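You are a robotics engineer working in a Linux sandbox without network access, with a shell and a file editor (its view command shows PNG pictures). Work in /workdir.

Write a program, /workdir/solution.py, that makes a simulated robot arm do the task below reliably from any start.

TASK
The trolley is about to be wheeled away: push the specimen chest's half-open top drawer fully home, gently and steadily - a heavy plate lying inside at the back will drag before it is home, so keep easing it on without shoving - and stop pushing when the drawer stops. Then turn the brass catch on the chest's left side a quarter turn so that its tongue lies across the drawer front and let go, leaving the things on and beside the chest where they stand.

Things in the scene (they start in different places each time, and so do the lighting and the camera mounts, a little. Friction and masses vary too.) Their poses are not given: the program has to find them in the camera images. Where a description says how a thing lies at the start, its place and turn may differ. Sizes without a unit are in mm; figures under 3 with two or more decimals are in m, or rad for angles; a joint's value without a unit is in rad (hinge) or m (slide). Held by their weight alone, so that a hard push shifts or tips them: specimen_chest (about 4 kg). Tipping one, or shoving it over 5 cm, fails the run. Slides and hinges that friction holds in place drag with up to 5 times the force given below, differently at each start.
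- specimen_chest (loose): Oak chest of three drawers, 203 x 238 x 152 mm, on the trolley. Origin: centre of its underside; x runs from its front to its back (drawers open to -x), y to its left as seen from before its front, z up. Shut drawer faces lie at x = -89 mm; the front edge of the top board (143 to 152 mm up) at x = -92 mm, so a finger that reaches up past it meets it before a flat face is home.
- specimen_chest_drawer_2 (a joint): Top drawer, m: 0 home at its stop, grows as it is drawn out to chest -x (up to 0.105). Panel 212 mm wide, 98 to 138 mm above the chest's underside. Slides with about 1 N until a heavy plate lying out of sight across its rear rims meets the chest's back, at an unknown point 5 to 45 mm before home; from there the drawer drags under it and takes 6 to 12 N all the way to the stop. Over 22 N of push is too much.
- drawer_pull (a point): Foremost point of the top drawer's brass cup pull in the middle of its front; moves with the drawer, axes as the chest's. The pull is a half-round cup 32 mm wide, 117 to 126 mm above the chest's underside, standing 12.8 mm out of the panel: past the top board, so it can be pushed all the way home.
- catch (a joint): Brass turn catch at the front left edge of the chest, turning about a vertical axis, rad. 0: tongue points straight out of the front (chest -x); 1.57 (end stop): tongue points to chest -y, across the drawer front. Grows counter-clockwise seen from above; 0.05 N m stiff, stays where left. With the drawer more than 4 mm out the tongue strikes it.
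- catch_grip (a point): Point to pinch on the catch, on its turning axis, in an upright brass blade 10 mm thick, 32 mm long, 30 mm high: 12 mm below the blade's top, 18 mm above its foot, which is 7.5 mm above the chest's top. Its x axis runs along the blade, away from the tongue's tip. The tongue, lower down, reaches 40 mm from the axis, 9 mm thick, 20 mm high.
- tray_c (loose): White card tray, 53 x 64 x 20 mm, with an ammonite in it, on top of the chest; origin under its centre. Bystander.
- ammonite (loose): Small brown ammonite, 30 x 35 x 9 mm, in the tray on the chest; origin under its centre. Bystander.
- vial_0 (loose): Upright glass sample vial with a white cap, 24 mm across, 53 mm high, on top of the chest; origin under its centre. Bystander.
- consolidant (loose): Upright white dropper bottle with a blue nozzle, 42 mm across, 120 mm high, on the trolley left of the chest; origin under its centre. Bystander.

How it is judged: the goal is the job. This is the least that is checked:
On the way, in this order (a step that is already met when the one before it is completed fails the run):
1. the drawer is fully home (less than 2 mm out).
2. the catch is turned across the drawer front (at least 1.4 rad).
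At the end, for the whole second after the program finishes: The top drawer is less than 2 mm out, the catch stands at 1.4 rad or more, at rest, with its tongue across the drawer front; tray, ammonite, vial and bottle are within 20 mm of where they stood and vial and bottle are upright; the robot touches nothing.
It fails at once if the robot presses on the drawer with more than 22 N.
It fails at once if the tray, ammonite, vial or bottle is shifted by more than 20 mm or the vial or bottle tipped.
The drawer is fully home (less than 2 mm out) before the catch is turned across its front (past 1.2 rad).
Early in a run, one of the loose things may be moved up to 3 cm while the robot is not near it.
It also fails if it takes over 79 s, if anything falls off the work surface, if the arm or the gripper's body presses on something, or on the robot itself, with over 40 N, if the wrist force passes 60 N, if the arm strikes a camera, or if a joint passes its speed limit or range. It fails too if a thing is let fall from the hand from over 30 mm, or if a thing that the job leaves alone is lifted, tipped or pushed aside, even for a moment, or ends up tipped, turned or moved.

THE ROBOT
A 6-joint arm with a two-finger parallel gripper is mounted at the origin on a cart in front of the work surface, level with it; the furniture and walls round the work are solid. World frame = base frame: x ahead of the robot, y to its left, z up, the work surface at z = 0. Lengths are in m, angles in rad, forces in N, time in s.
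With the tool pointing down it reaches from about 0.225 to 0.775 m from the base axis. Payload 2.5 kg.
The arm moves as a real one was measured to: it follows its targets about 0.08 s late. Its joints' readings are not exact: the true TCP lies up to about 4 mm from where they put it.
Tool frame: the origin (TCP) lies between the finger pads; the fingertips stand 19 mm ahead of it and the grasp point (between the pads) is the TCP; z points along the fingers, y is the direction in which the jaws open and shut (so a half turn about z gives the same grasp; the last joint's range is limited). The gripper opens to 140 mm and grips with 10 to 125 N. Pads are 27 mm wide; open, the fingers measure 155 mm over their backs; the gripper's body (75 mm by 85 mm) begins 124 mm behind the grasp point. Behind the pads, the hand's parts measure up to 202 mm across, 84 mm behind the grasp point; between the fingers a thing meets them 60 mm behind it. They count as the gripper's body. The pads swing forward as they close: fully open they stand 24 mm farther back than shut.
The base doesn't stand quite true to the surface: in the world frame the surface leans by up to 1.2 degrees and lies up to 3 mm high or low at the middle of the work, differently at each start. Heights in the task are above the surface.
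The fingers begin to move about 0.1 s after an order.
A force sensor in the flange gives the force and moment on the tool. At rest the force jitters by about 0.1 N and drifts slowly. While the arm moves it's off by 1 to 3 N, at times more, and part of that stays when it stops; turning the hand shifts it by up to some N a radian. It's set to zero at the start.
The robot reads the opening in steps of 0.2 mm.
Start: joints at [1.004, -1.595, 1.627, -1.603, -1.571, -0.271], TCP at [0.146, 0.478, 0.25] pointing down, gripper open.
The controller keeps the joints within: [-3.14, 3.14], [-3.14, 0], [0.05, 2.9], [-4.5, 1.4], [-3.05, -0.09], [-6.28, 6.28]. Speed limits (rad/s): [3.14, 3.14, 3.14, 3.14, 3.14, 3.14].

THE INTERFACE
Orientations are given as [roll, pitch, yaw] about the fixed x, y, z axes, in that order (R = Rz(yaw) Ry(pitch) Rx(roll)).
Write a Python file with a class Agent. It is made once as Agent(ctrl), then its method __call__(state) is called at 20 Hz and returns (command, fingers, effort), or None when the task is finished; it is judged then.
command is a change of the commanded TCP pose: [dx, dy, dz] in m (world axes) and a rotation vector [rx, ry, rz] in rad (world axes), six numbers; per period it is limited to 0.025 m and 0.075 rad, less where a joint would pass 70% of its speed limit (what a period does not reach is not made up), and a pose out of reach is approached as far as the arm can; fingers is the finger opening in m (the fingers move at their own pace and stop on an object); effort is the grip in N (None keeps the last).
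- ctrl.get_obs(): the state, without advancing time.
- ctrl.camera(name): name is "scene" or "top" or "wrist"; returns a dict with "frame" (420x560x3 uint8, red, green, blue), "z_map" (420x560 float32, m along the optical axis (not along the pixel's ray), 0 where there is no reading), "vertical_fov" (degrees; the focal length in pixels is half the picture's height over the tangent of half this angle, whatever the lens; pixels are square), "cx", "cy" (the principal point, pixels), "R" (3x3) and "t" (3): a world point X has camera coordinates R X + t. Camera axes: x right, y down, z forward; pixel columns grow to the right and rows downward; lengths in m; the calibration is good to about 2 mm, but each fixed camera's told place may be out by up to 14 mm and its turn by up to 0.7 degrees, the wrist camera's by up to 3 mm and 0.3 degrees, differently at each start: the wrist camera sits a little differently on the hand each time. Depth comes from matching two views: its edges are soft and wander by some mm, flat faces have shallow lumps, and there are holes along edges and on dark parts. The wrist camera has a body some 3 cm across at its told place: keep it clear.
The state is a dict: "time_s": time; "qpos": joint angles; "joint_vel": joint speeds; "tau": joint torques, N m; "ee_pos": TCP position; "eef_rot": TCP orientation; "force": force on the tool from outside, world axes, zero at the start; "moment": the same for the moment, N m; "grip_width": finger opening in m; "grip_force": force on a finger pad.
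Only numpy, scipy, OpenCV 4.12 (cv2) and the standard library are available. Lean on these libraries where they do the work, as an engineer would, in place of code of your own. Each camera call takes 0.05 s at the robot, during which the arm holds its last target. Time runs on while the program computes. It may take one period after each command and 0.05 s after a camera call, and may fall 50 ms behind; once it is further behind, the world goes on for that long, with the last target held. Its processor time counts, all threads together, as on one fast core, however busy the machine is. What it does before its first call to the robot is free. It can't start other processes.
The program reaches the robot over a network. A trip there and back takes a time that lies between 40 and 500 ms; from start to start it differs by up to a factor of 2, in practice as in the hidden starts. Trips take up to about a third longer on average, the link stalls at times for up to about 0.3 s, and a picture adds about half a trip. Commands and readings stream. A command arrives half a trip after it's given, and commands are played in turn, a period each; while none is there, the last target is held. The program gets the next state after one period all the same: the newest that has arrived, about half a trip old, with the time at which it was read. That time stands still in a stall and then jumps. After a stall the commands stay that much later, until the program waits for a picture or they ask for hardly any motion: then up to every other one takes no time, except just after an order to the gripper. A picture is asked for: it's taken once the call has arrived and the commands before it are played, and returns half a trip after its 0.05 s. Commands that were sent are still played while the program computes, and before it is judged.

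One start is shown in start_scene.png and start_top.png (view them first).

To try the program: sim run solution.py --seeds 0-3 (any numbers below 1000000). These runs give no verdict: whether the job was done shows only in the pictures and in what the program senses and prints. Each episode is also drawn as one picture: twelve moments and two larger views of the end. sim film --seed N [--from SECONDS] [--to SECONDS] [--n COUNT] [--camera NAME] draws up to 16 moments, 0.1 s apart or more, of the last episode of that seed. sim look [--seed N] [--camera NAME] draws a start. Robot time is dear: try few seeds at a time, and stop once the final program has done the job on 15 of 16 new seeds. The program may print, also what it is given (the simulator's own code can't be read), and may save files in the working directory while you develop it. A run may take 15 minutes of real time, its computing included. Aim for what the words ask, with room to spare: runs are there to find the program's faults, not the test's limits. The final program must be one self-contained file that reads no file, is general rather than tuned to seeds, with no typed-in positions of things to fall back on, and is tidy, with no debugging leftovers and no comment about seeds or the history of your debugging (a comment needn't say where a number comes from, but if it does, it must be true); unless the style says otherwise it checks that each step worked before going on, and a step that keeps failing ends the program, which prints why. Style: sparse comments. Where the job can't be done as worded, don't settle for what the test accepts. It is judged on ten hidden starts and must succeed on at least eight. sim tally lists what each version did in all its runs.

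View /workdir/start_scene.png

View /workdir/start_top.png

```bash
cd /workdir; ls -la; sim --help; sim run --help; sim look --help; sim film --help; nproc; python3 -V; pip list 2>/dev/null
```

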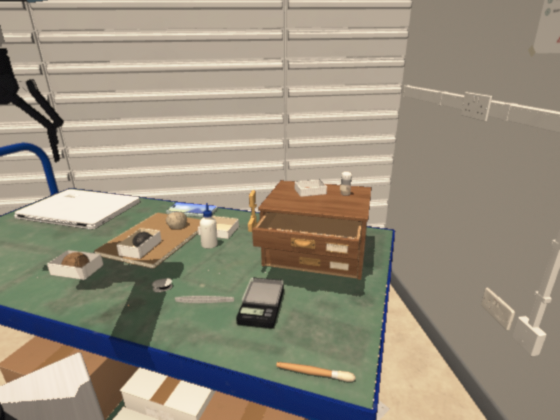

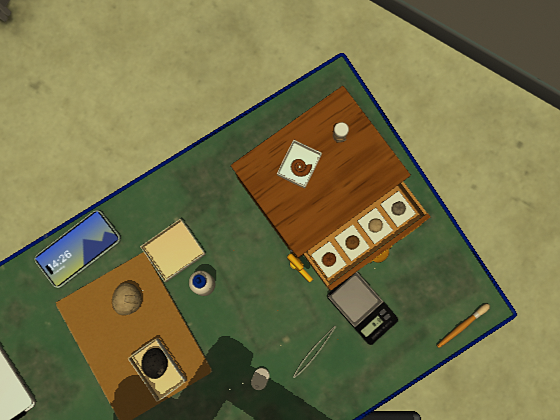

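```text
total 584
drwxr-xr-x  3 agent agent   4096 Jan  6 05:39 .
drwxr-xr-x 23 root  root    4096 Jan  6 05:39 ..
drwxr-xr-x  2 agent agent   4096 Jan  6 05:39 pics
-rw-r--r--  1 agent agent 253119 Jan  1  1970 start_scene.png
-rw-r--r--  1 agent agent 329834 Jan  1  1970 start_top.png
usage: sim [-h] {run,look,film,tally} ...

positional arguments:
  {run,look,film,tally}

options:
  -h, --help            show this help message and exit
usage: sim run [-h] [--seeds SEEDS] [--film] program

positional arguments:
  program

options:
  -h, --help     show this help message and exit
  --seeds SEEDS
  --film
usage: sim look [-h] [--seed SEED] [--camera CAMERA]

options:
  -h, --help       show this help message and exit
  --seed SEED
  --camera CAMERA
usage: sim film [-h] [--seed SEED] [--from START] [--to STOP] [--n N]
                [--camera CAMERA]

options:
  -h, --help       show this help message and exit
  --seed SEED
  --from START
  --to STOP
  --n N
  --camera CAMERA
4
Python 3.13.15
```

```bash
cd /workdir; for s in 1 2 3 4; do sim look --seed $s; done; sim look --seed 1 --camera wrist; ls pics; python3 -c "import numpy,scipy,cv2;print(numpy.__version__,scipy.__version__)"; python3 -c "import matplotlib"
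```

```text
picture: /workdir/pics/look_1.png
picture: /workdir/pics/look_2.png
picture: /workdir/pics/look_3.png
picture: /workdir/pics/look_4.png
picture: /workdir/pics/look_5.png
look_1.png
look_2.png
look_3.png
look_4.png
look_5.png
2.3.5 1.16.1
Traceback (most recent call last):
  File "<string>", line 1, in <module>
    import matplotlib
ModuleNotFoundError: No module named 'matplotlib'
```

```bash
cd /workdir; python3 -c "
import cv2,numpy as np
I=[cv2.imread(f'pics/look_{i}.png') for i in range(1,6)]
print([i.shape for i in I])
cv2.imwrite('m.png',np.vstack([np.hstack(I[:2]),np.hstack(I[2:4])]))"
```

View /workdir/m.png

View /workdir/pics/look_5.png

```text
[(420, 560, 3), (420, 560, 3), (420, 560, 3), (420, 560, 3), (420, 560, 3)]
```

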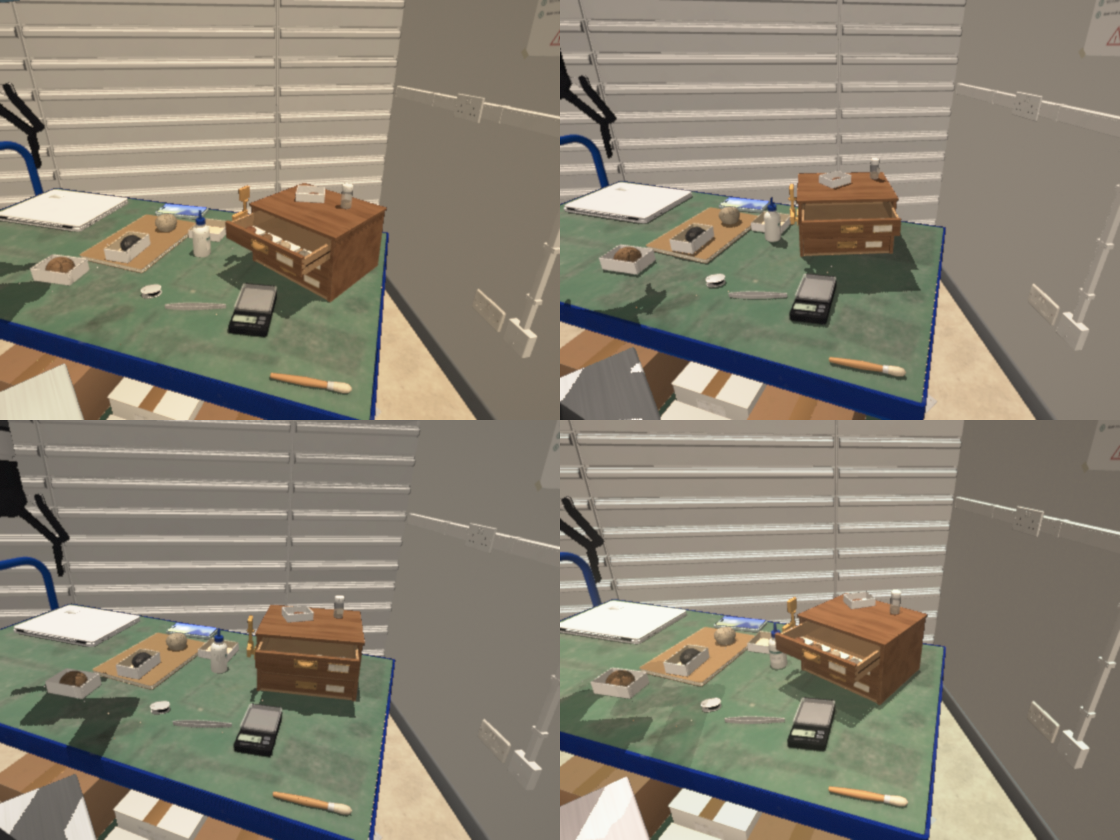

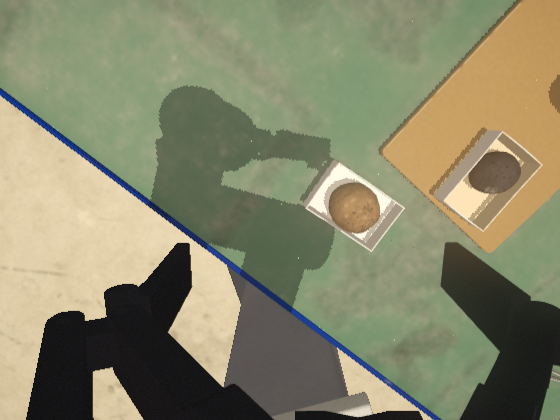

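```bash
cd /workdir; mkdir -p d; cat > p0.py <<'E'
import numpy as np,pickle,time,glob
class Agent:
    def __init__(s,c): s.c=c; s.n=0
    def __call__(s,st):
        s.n+=1
        if s.n==1:
            D={'st':st}
            for k in('top','scene','wrist'):
                D[k]=s.c.camera(k); print(k,s.c.get_obs()['time_s'])
            pickle.dump(D,open('/workdir/d/s%d.pkl'%len(glob.glob('/workdir/d/s*.pkl')),'wb'))
            print(st)
            for k in('top','scene','wrist'):
                d=D[k];print(k,d['vertical_fov'],d['cx'],d['cy'],(-d['R'].T@d['t']).round(3),d['R'].round(3).tolist())
        if s.n>3: return None
        return np.zeros(6),0.14,None
E
sim run p0.py --seeds 0-5; ls d pics
```

```text
seed 0: ran (1.97 s)
  peaks (forces smoothed over 0.04 s; joint_speed as a share of its limit): {'wrist_N': 0.02, 'joint_speed': 0.0}
  printed:
    top 0.1167
    scene 0.2667
    wrist 0.45
    {'time_s': 0.0, 'qpos': array([ 1.003692, -1.5945  ,  1.6272  , -1.6035  , -1.5708  , -0.271308]), 'joint_vel': array([ 0.00110467, -0.00060677, -0.00228947, -0.00135401, -0.00151862,
           -0.00013974]), 'tau': array([ 4.07179904e-02, -2.29639051e+01, -2.36803222e+01, -2.68249071e+00,
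           -1.00013572e-02,  2.11362751e-02]), 'ee_pos': array([0.14575265, 0.47829339, 0.25019886]), 'eef_rot': array([ 3.14158813e+00, -2.55445470e-06,  1.27500000e+00]), 'force': array([0., 0., 0.]), 'moment': array([-4.76335004e-05, -6.70218568e-04,  4.05422182e-04]), 'grip_force': 0.0, 'grip_width': 0.14007}
    top 30.680782667469067 290.81817151255564 210.42728813050402 [0.495 0.202 1.438] [[-0.003, -1.0, -0.01], [-0.995, 0.004, -0.104], [0.104, 0.01, -0.995]]
    scene 60.694133998912406 276.4401597478083 209.37620436457246 [ 0.135 -0.43   0.46 ] [[0.78, -0.624, -0.043], [-0.276, -0.281, -0.919], [0.562, 0.729, -0.391]]
    wrist 57.543440432037755 284.4558211440442 208.18031978721535 [0.15  0.562 0.455] [[0.957, -0.291, 0.001], [-0.283, -0.928, 0.241], [-0.07, -0.231, -0.97]]
seed 1: ran (1.9 s)
  peaks (forces smoothed over 0.04 s; joint_speed as a share of its limit): {'wrist_N': 0.02, 'joint_speed': 0.0}
  printed:
    top 0.1167
    scene 0.2583
    wrist 0.3833
    {'time_s': 0.0, 'qpos': array([ 1.003704, -1.5945  ,  1.6272  , -1.6035  , -1.5708  , -0.271296]), 'joint_vel': array([-0.0004227 ,  0.00056885, -0.00217542, -0.00034039,  0.00259259,
            0.00179925]), 'tau': array([ -0.42248904, -22.212154  , -23.70108392,  -2.71069009,
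             0.03497899,   0.04941766]), 'ee_pos': array([0.14574691, 0.47829514, 0.25019886]), 'eef_rot': array([ 3.14158813e+00, -2.55450898e-06,  1.27500000e+00]), 'force': array([0., 0., 0.]), 'moment': array([0.00776821, 0.00517851, 0.00292715]), 'grip_force': 0.0, 'grip_width': 0.14007}
    top 30.680782667469067 290.81817151255564 210.42728813050402 [0.508 0.212 1.427] [[-0.019, -1.0, 0.001], [-0.998, 0.019, -0.064], [0.064, -0.002, -0.998]]
    scene 60.694133998912406 276.4401597478083 209.37620436457246 [ 0.162 -0.403  0.468] [[0.782, -0.624, -0.017], [-0.267, -0.311, -0.912], [0.564, 0.717, -0.41]]
    wrist 57.543440432037755 284.4558211440442 208.18031978721535 [0.15  0.562 0.455] [[0.957, -0.291, 0.001], [-0.283, -0.928, 0.241], [-0.07, -0.231, -0.97]]
seed 2: ran (1.89 s)
  peaks (forces smoothed over 0.04 s; joint_speed as a share of its limit): {'wrist_N': 0.03, 'joint_speed': 0.0}
  printed:
    top 0.1083
    scene 0.25
    wrist 0.3833
    {'time_s': 0.0, 'qpos': array([ 1.003704, -1.5945  ,  1.6272  , -1.6035  , -1.5708  , -0.271296]), 'joint_vel': array([-0.00077499, -0.00090038,  0.00097932,  0.00165775,  0.00069905,
           -0.00158789]), 'tau': array([ 1.54041619e-01, -2.32684183e+01, -2.36706805e+01, -2.67501802e+00,
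           -1.69208791e-03, -3.81961300e-02]), 'ee_pos': array([0.14574691, 0.47829514, 0.25019886]), 'eef_rot': array([ 3.14158813e+00, -2.55450898e-06,  1.27500000e+00]), 'force': array([0., 0., 0.]), 'moment': array([-0.00011925,  0.00112855,  0.00085103]), 'grip_force': 0.0, 'grip_width': 0.14007}
    top 30.680782667469067 290.81817151255564 210.42728813050402 [0.473 0.179 1.461] [[-0.031, -0.999, -0.022], [-0.994, 0.033, -0.108], [0.109, 0.019, -0.994]]
    scene 60.694133998912406 276.4401597478083 209.37620436457246 [ 0.126 -0.425  0.454] [[0.785, -0.62, -0.006], [-0.25, -0.307, -0.918], [0.567, 0.722, -0.396]]
    wrist 57.543440432037755 284.4558211440442 208.18031978721535 [0.15  0.562 0.455] [[0.957, -0.291, 0.001], [-0.283, -0.928, 0.241], [-0.07, -0.231, -0.97]]
seed 3: ran (1.82 s)
  peaks (forces smoothed over 0.04 s; joint_speed as a share of its limit): {'wrist_N': 0.02, 'joint_speed': 0.0}
  printed:
    top 0.1
    scene 0.2167
    wrist 0.325
    {'time_s': 0.0, 'qpos': array([ 1.003704, -1.5945  ,  1.6272  , -1.6035  , -1.570788, -0.271296]), 'joint_vel': array([-0.00127384,  0.0012445 ,  0.0003019 ,  0.00114848, -0.00040791,
           -0.00132921]), 'tau': array([ 5.53775892e-01, -2.34283708e+01, -2.36754124e+01, -2.61170536e+00,
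            5.79003871e-02, -7.59555282e-03]), 'ee_pos': array([0.14574363, 0.47829724, 0.25019886]), 'eef_rot': array([-3.14158562e+00, -5.77027209e-06,  1.27500000e+00]), 'force': array([0., 0., 0.]), 'moment': array([-0.00611548,  0.00095785,  0.00466199]), 'grip_force': 0.0, 'grip_width': 0.14007}
    top 30.680782667469067 290.81817151255564 210.42728813050402 [0.464 0.191 1.451] [[-0.012, -1.0, -0.005], [-0.994, 0.013, -0.108], [0.108, 0.004, -0.994]]
    scene 60.694133998912406 276.4401597478083 209.37620436457246 [ 0.13  -0.408  0.455] [[0.804, -0.593, 0.04], [-0.2, -0.333, -0.921], [0.56, 0.733, -0.387]]
    wrist 57.543440432037755 284.4558211440442 208.18031978721535 [0.15  0.562 0.455] [[0.957, -0.291, 0.001], [-0.283, -0.928, 0.241], [-0.07, -0.231, -0.97]]
seed 4: ran (1.87 s)
  peaks (forces smoothed over 0.04 s; joint_speed as a share of its limit): {'wrist_N': 0.02, 'joint_speed': 0.0}
  printed:
    top 0.1083
    scene 0.2417
    wrist 0.3667
    {'time_s': 0.0, 'qpos': array([ 1.003704, -1.5945  ,  1.6272  , -1.6035  , -1.5708  , -0.271296]), 'joint_vel': array([-0.00030951,  0.0005694 ,  0.00017063, -0.0015372 , -0.00045642,
            0.00026851]), 'tau': array([ -0.31000182, -22.32456951, -23.74158399,  -2.6977191 ,
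            -0.05564251,  -0.02899804]), 'ee_pos': array([0.14574691, 0.47829514, 0.25019886]), 'eef_rot': array([ 3.14158813e+00, -2.55450898e-06,  1.27500000e+00]), 'force': array([0., 0., 0.]), 'moment': array([ 0.00108484, -0.00202901,  0.00949477]), 'grip_force': 0.0, 'grip_width': 0.14007}
    top 30.680782667469067 290.81817151255564 210.42728813050402 [0.505 0.212 1.422] [[-0.038, -0.999, 0.008], [-0.995, 0.037, -0.095], [0.095, -0.012, -0.995]]
    scene 60.694133998912406 276.4401597478083 209.37620436457246 [ 0.151 -0.395  0.499] [[0.781, -0.624, -0.006], [-0.284, -0.347, -0.894], [0.556, 0.7, -0.448]]
    wrist 57.543440432037755 284.4558211440442 208.18031978721535 [0.15  0.562 0.455] [[0.957, -0.291, 0.001], [-0.283, -0.928, 0.241], [-0.07, -0.231, -0.97]]
seed 5: ran (1.83 s)
  peaks (forces smoothed over 0.04 s; joint_speed as a share of its limit): {'wrist_N': 0.02, 'joint_speed': 0.0}
  printed:
    top 0.1
    scene 0.2083
    wrist 0.3333
    {'time_s': 0.0, 'qpos': array([ 1.003704, -1.5945  ,  1.6272  , -1.6035  , -1.5708  , -0.271308]), 'joint_vel': array([ 0.00075093,  0.00242754, -0.00063258, -0.00232171,  0.00055613,
           -0.00027066]), 'tau': array([  0.04523569, -23.43600666, -23.73317913,  -2.62818919,
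            -0.07318755,   0.02475149]), 'ee_pos': array([0.14574691, 0.47829514, 0.25019886]), 'eef_rot': array([ 3.14158813e+00, -2.55445470e-06,  1.27501200e+00]), 'force': array([0., 0., 0.]), 'moment': array([-0.00913768, -0.00321382, -0.00077957]), 'grip_force': 0.0, 'grip_width': 0.14007}
    top 30.680782667469067 290.81817151255564 210.42728813050402 [0.466 0.181 1.449] [[-0.025, -1.0, -0.015], [-0.993, 0.027, -0.113], [0.114, 0.012, -0.993]]
    scene 60.694133998912406 276.4401597478083 209.37620436457246 [ 0.145 -0.4    0.452] [[0.772, -0.636, -0.024], [-0.252, -0.271, -0.929], [0.584, 0.723, -0.369]]
    wrist 57.543440432037755 284.4558211440442 208.18031978721535 [0.15  0.562 0.455] [[0.957, -0.291, 0.001], [-0.283, -0.928, 0.241], [-0.07, -0.231, -0.97]]
seed 0 drawn, picture: /workdir/pics/film_6_0.png
seed 1 drawn, picture: /workdir/pics/film_6_1.png
seed 2 drawn, picture: /workdir/pics/film_6_2.png
seed 3 drawn, picture: /workdir/pics/film_6_3.png
seed 4 drawn, picture: /workdir/pics/film_6_4.png
seed 5 drawn, picture: /workdir/pics/film_6_5.png
6 run
d:
s0.pkl
s1.pkl
s2.pkl
s3.pkl
s4.pkl
s5.pkl

pics:
film_6_0.png
film_6_1.png
film_6_2.png
film_6_3.png
film_6_4.png
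film_6_5.png
look_1.png
look_2.png
look_3.png
look_4.png
look_5.png
```

```bash
cd /workdir; cat > v.py <<'E'
import numpy as np,cv2,pickle
def cloud(d):
    z=d['z_map'];h,w=z.shape;f=h/2/np.tan(np.radians(d['vertical_fov'])/2)
    v,u=np.mgrid[:h,:w]
    P=np.stack([(u-d['cx'])*z/f,(v-d['cy'])*z/f,z],-1)
    return (P-d['t'])@d['R'],z>0
def hm(d,lo=-.02,hi=.22):
    P,ok=cloud(d)
    im=cv2.applyColorMap(np.clip((P[...,2]-lo)/(hi-lo)*255,0,255).astype('u1'),cv2.COLORMAP_TURBO);im[~ok]=0
    return im
E
python3 -c "
from v import *
r=[]
for i in (0,1,2):
    D=pickle.load(open(f'd/s{i}.pkl','rb'))
    r.append(np.hstack([D['top']['frame'][...,::-1],hm(D['top']),hm(D['scene'])]))
cv2.imwrite('m.png',np.vstack(r))"
```

View /workdir/m.png

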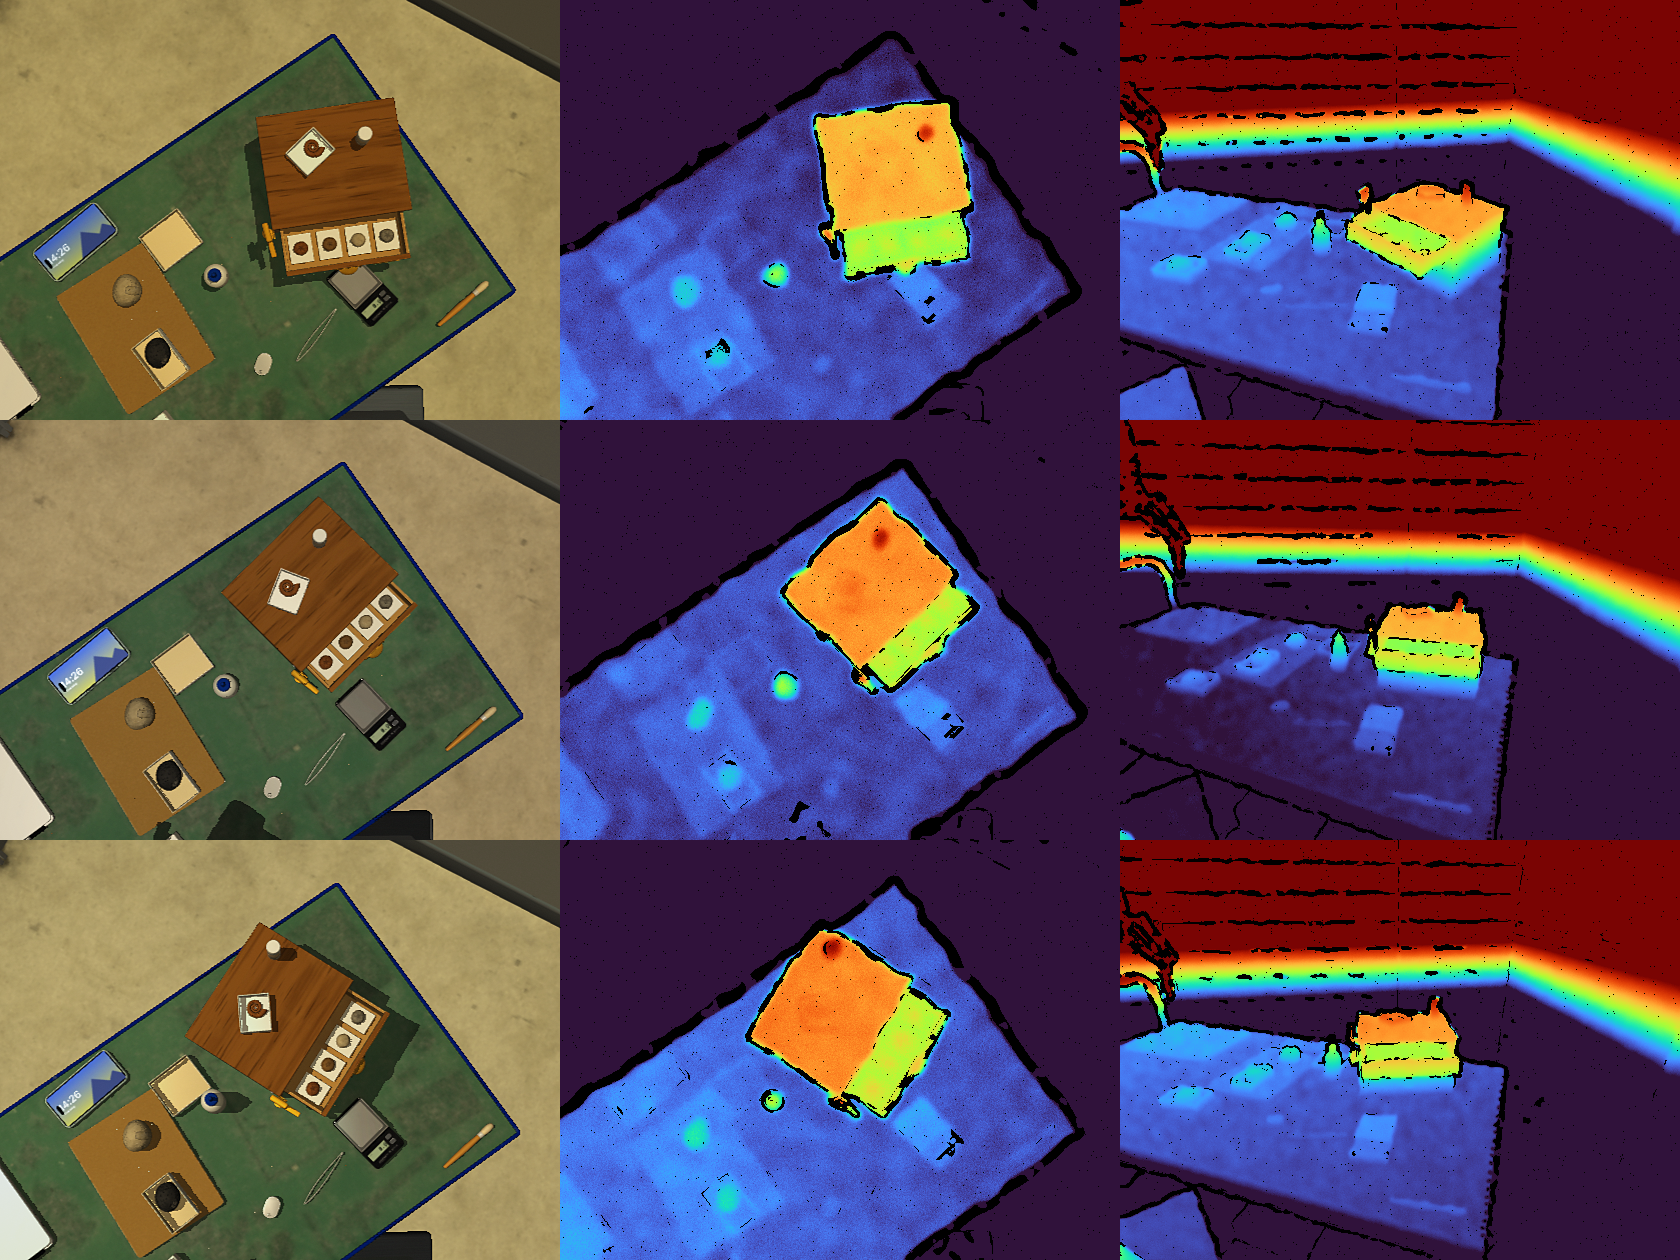

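```bash
cd /workdir; cat > p1.py <<'E'
import numpy as np,pickle,cv2,os,time
from scipy.spatial.transform import Rotation as Rot
def cloud(d):
    z=d['z_map'];h,w=z.shape;f=h/2/np.tan(np.radians(d['vertical_fov'])/2)
    v,u=np.mgrid[:h,:w]
    P=np.stack([(u-d['cx'])*z/f,(v-d['cy'])*z/f,z],-1)
    return (P-d['t'])@d['R'],z>0
def coarse(d):
    P,ok=cloud(d);z=P[...,2]
    m=(ok&(z>.135)&(z<.185)).astype('u1')
    m=cv2.morphologyEx(cv2.morphologyEx(m,cv2.MORPH_CLOSE,np.ones((3,3))),cv2.MORPH_OPEN,np.ones((11,11)))
    n,l,st,_=cv2.connectedComponentsWithStats(m);k=1+st[1:,4].argmax()
    Q=P[(l==k)&ok];c,sz,a=cv2.minAreaRect(Q[:,:2].astype('f4'));c=np.array(c)
    L=P[ok&(z>.09)&(z<.135)][:,:2]-c
    best=None
    for i in range(4):
        y=np.radians(a)+i*np.pi/2;x=L@[np.cos(y),np.sin(y)];yy=L@[-np.sin(y),np.cos(y)]
        s=((x<-.1)&(x>-.2)&(abs(yy)<.1)).sum()
        if best is None or s>best[0]:best=(s,y)
    print(c,sz,np.median(Q[:,2]),best)
    return c,(best[1]+np.pi)%(2*np.pi)-np.pi
def down(yaw,tilt=0): return Rot.from_euler('xyz',[np.pi,tilt,yaw])
class Agent:
    def __init__(s,c): s.c=c;s.g=None;s.w=.14;s.D={}
    def __call__(s,st):
        s.st=st
        if s.g is None:
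            s.p=st['ee_pos'].copy();s.R=Rot.from_euler('xyz',st['eef_rot']);s.g=s.run()
        c=next(s.g,None)
        return None if c is None else (c,s.w,20)
    def to(s,p,R):
        c=np.r_[p-s.p,(R*s.R.inv()).as_rotvec()];s.p=np.array(p);s.R=R;return c
    def move(s,p,R,v=.25,w=1.2):
        p0,R0=s.p,s.R;r=(R*R0.inv()).as_rotvec()
        n=int(max(np.linalg.norm(p-p0)/v,np.linalg.norm(r)/w,.3)*20*1.57)+1
        for i in range(1,n+1):
            a=.5-.5*np.cos(np.pi*i/n);yield s.to(p0+a*(p-p0),Rot.from_rotvec(a*r)*R0)
    def wait(s,n):
        for i in range(n):yield np.zeros(6)
    def snap(s,k):
        yield from s.wait(8)
        s.D[k]=s.c.camera('wrist');s.D[k]['st']=s.c.get_obs();print(k,s.st['time_s'],(s.st['ee_pos']-s.p).round(4),s.st['qpos'].round(2),s.st['force'].round(1))
    def run(s):
        s.D['top']=s.c.camera('top');c,y=coarse(s.D['top']);s.D['c']=(c,y)
        W=lambda x,yy,z:np.r_[c+x*np.array([np.cos(y),np.sin(y)])+yy*np.array([-np.sin(y),np.cos(y)]),z]
        yield from s.move(s.p+[0,0,.05],s.R)
        yield from s.move(W(-.12,0.0,.30),down(y));yield from s.snap('a')
        yield from s.move(W(-.12,0.0,.30),down(y+1.57))
        yield from s.move(W(-.10,0.0,.30),down(y+3.14));yield from s.snap('b')
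        s.w=0
        yield from s.move(W(-.10,0.0,.24),down(y+3.14));yield from s.wait(20);yield from s.snap('c')
        s.w=.05
        yield from s.move(W(-.10,0.13,.24),down(y+3.14));yield from s.snap('d')
        yield from s.move(W(-.10,0.13,.24),down(y+1.57));yield from s.snap('e')
        yield from s.move(W(-.10,0.13,.24),down(y));yield from s.snap('f')
        pickle.dump(s.D,open('/workdir/d/w%d.pkl'%round(y*100),'wb'))
E
sim run p1.py --seeds 0-1; ls d; python3 -c "
from v import *
import glob
D=pickle.load(open(sorted(glob.glob('d/w*'))[0],'rb'))
r=[np.hstack([D[k]['frame'][...,::-1],hm(D[k],.05,.22)]) for k in 'abcdef']
cv2.imwrite('m.png',np.vstack(r[:3]));cv2.imwrite('m2.png',np.vstack(r[3:]))"
```

View /workdir/m.png

View /workdir/m2.png

```text
seed 0: ran (19.88 s)
  peaks (forces smoothed over 0.04 s; joint_speed as a share of its limit): {'wrist_N': 1.42, 'joint_speed': 0.37}
  printed:
    [0.68954229 0.1929494 ] (0.20254644751548767, 0.24307893216609955) 0.15916119148454816 (np.int64(3937), np.float64(0.8676082151934859))
    a 4.8167 [-0. -0. -0.] [-0.05 -1.29  1.15 -1.43 -1.57 -0.92] [ 2.7 -1.1 -0.1]
    b 9.5917 [-0.  0.  0.] [-0.03 -1.25  1.1  -1.42 -1.57 -4.04] [ -6.4 -15.1  -0.1]
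    c 11.6417 [-0.  0.  0.] [-0.03 -1.26  1.27 -1.58 -1.57 -4.04] [ -6.9 -14.8   0.1]
    d 13.05 [-0.  0.  0.] [ 0.12 -1.44  1.49 -1.62 -1.57 -3.88] [ -5.8 -15.   -0.2]
    e 15.7083 [-0.  0.  0.] [ 0.12 -1.44  1.49 -1.62 -1.57 -2.31] [-8.6 -3.6 -0.4]
    f 18.3667 [-0.  0.  0.] [ 0.12 -1.44  1.49 -1.62 -1.57 -0.74] [ 3.3 -1.2  0. ]
seed 1: ran (19.4 s)
  peaks (forces smoothed over 0.04 s; joint_speed as a share of its limit): {'wrist_N': 1.41, 'joint_speed': 0.37}
  printed:
    [0.66880012 0.1360219 ] (0.1882142275571823, 0.22827205061912537) 0.14345677591339362 (np.int64(4845), np.float64(0.13881840366384357))
    a 4.4167 [ 0. -0. -0.] [-0.03 -1.44  1.33 -1.47 -1.57 -0.17] [-5.9  0.2 -0.3]
    b 9.1583 [ 0. -0.  0.] [-0.02 -1.39  1.27 -1.46 -1.57 -3.3 ] [-1.   9.7  0.4]
    c 11.2083 [0. 0. 0.] [-0.02 -1.39  1.43 -1.61 -1.57 -3.3 ] [-0.7  9.3  0.2]
    d 12.6083 [-0.  0. -0.] [ 0.2  -1.33  1.36 -1.6  -1.57 -3.07] [-0.7  9.4  0.6]
    e 15.2583 [ 0.  0. -0.] [ 0.2  -1.33  1.36 -1.6  -1.57 -1.5 ] [ 1.6  1.9 -0.1]
    f 17.9083 [ 0. -0.  0.] [ 0.2  -1.33  1.36 -1.6  -1.57  0.07] [-5.7 -0.1  0. ]
seed 0 drawn, picture: /workdir/pics/film_8_0.png
seed 1 drawn, picture: /workdir/pics/film_8_1.png
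2 run
s0.pkl
s1.pkl
s2.pkl
s3.pkl
s4.pkl
s5.pkl
w14.pkl
w87.pkl
```

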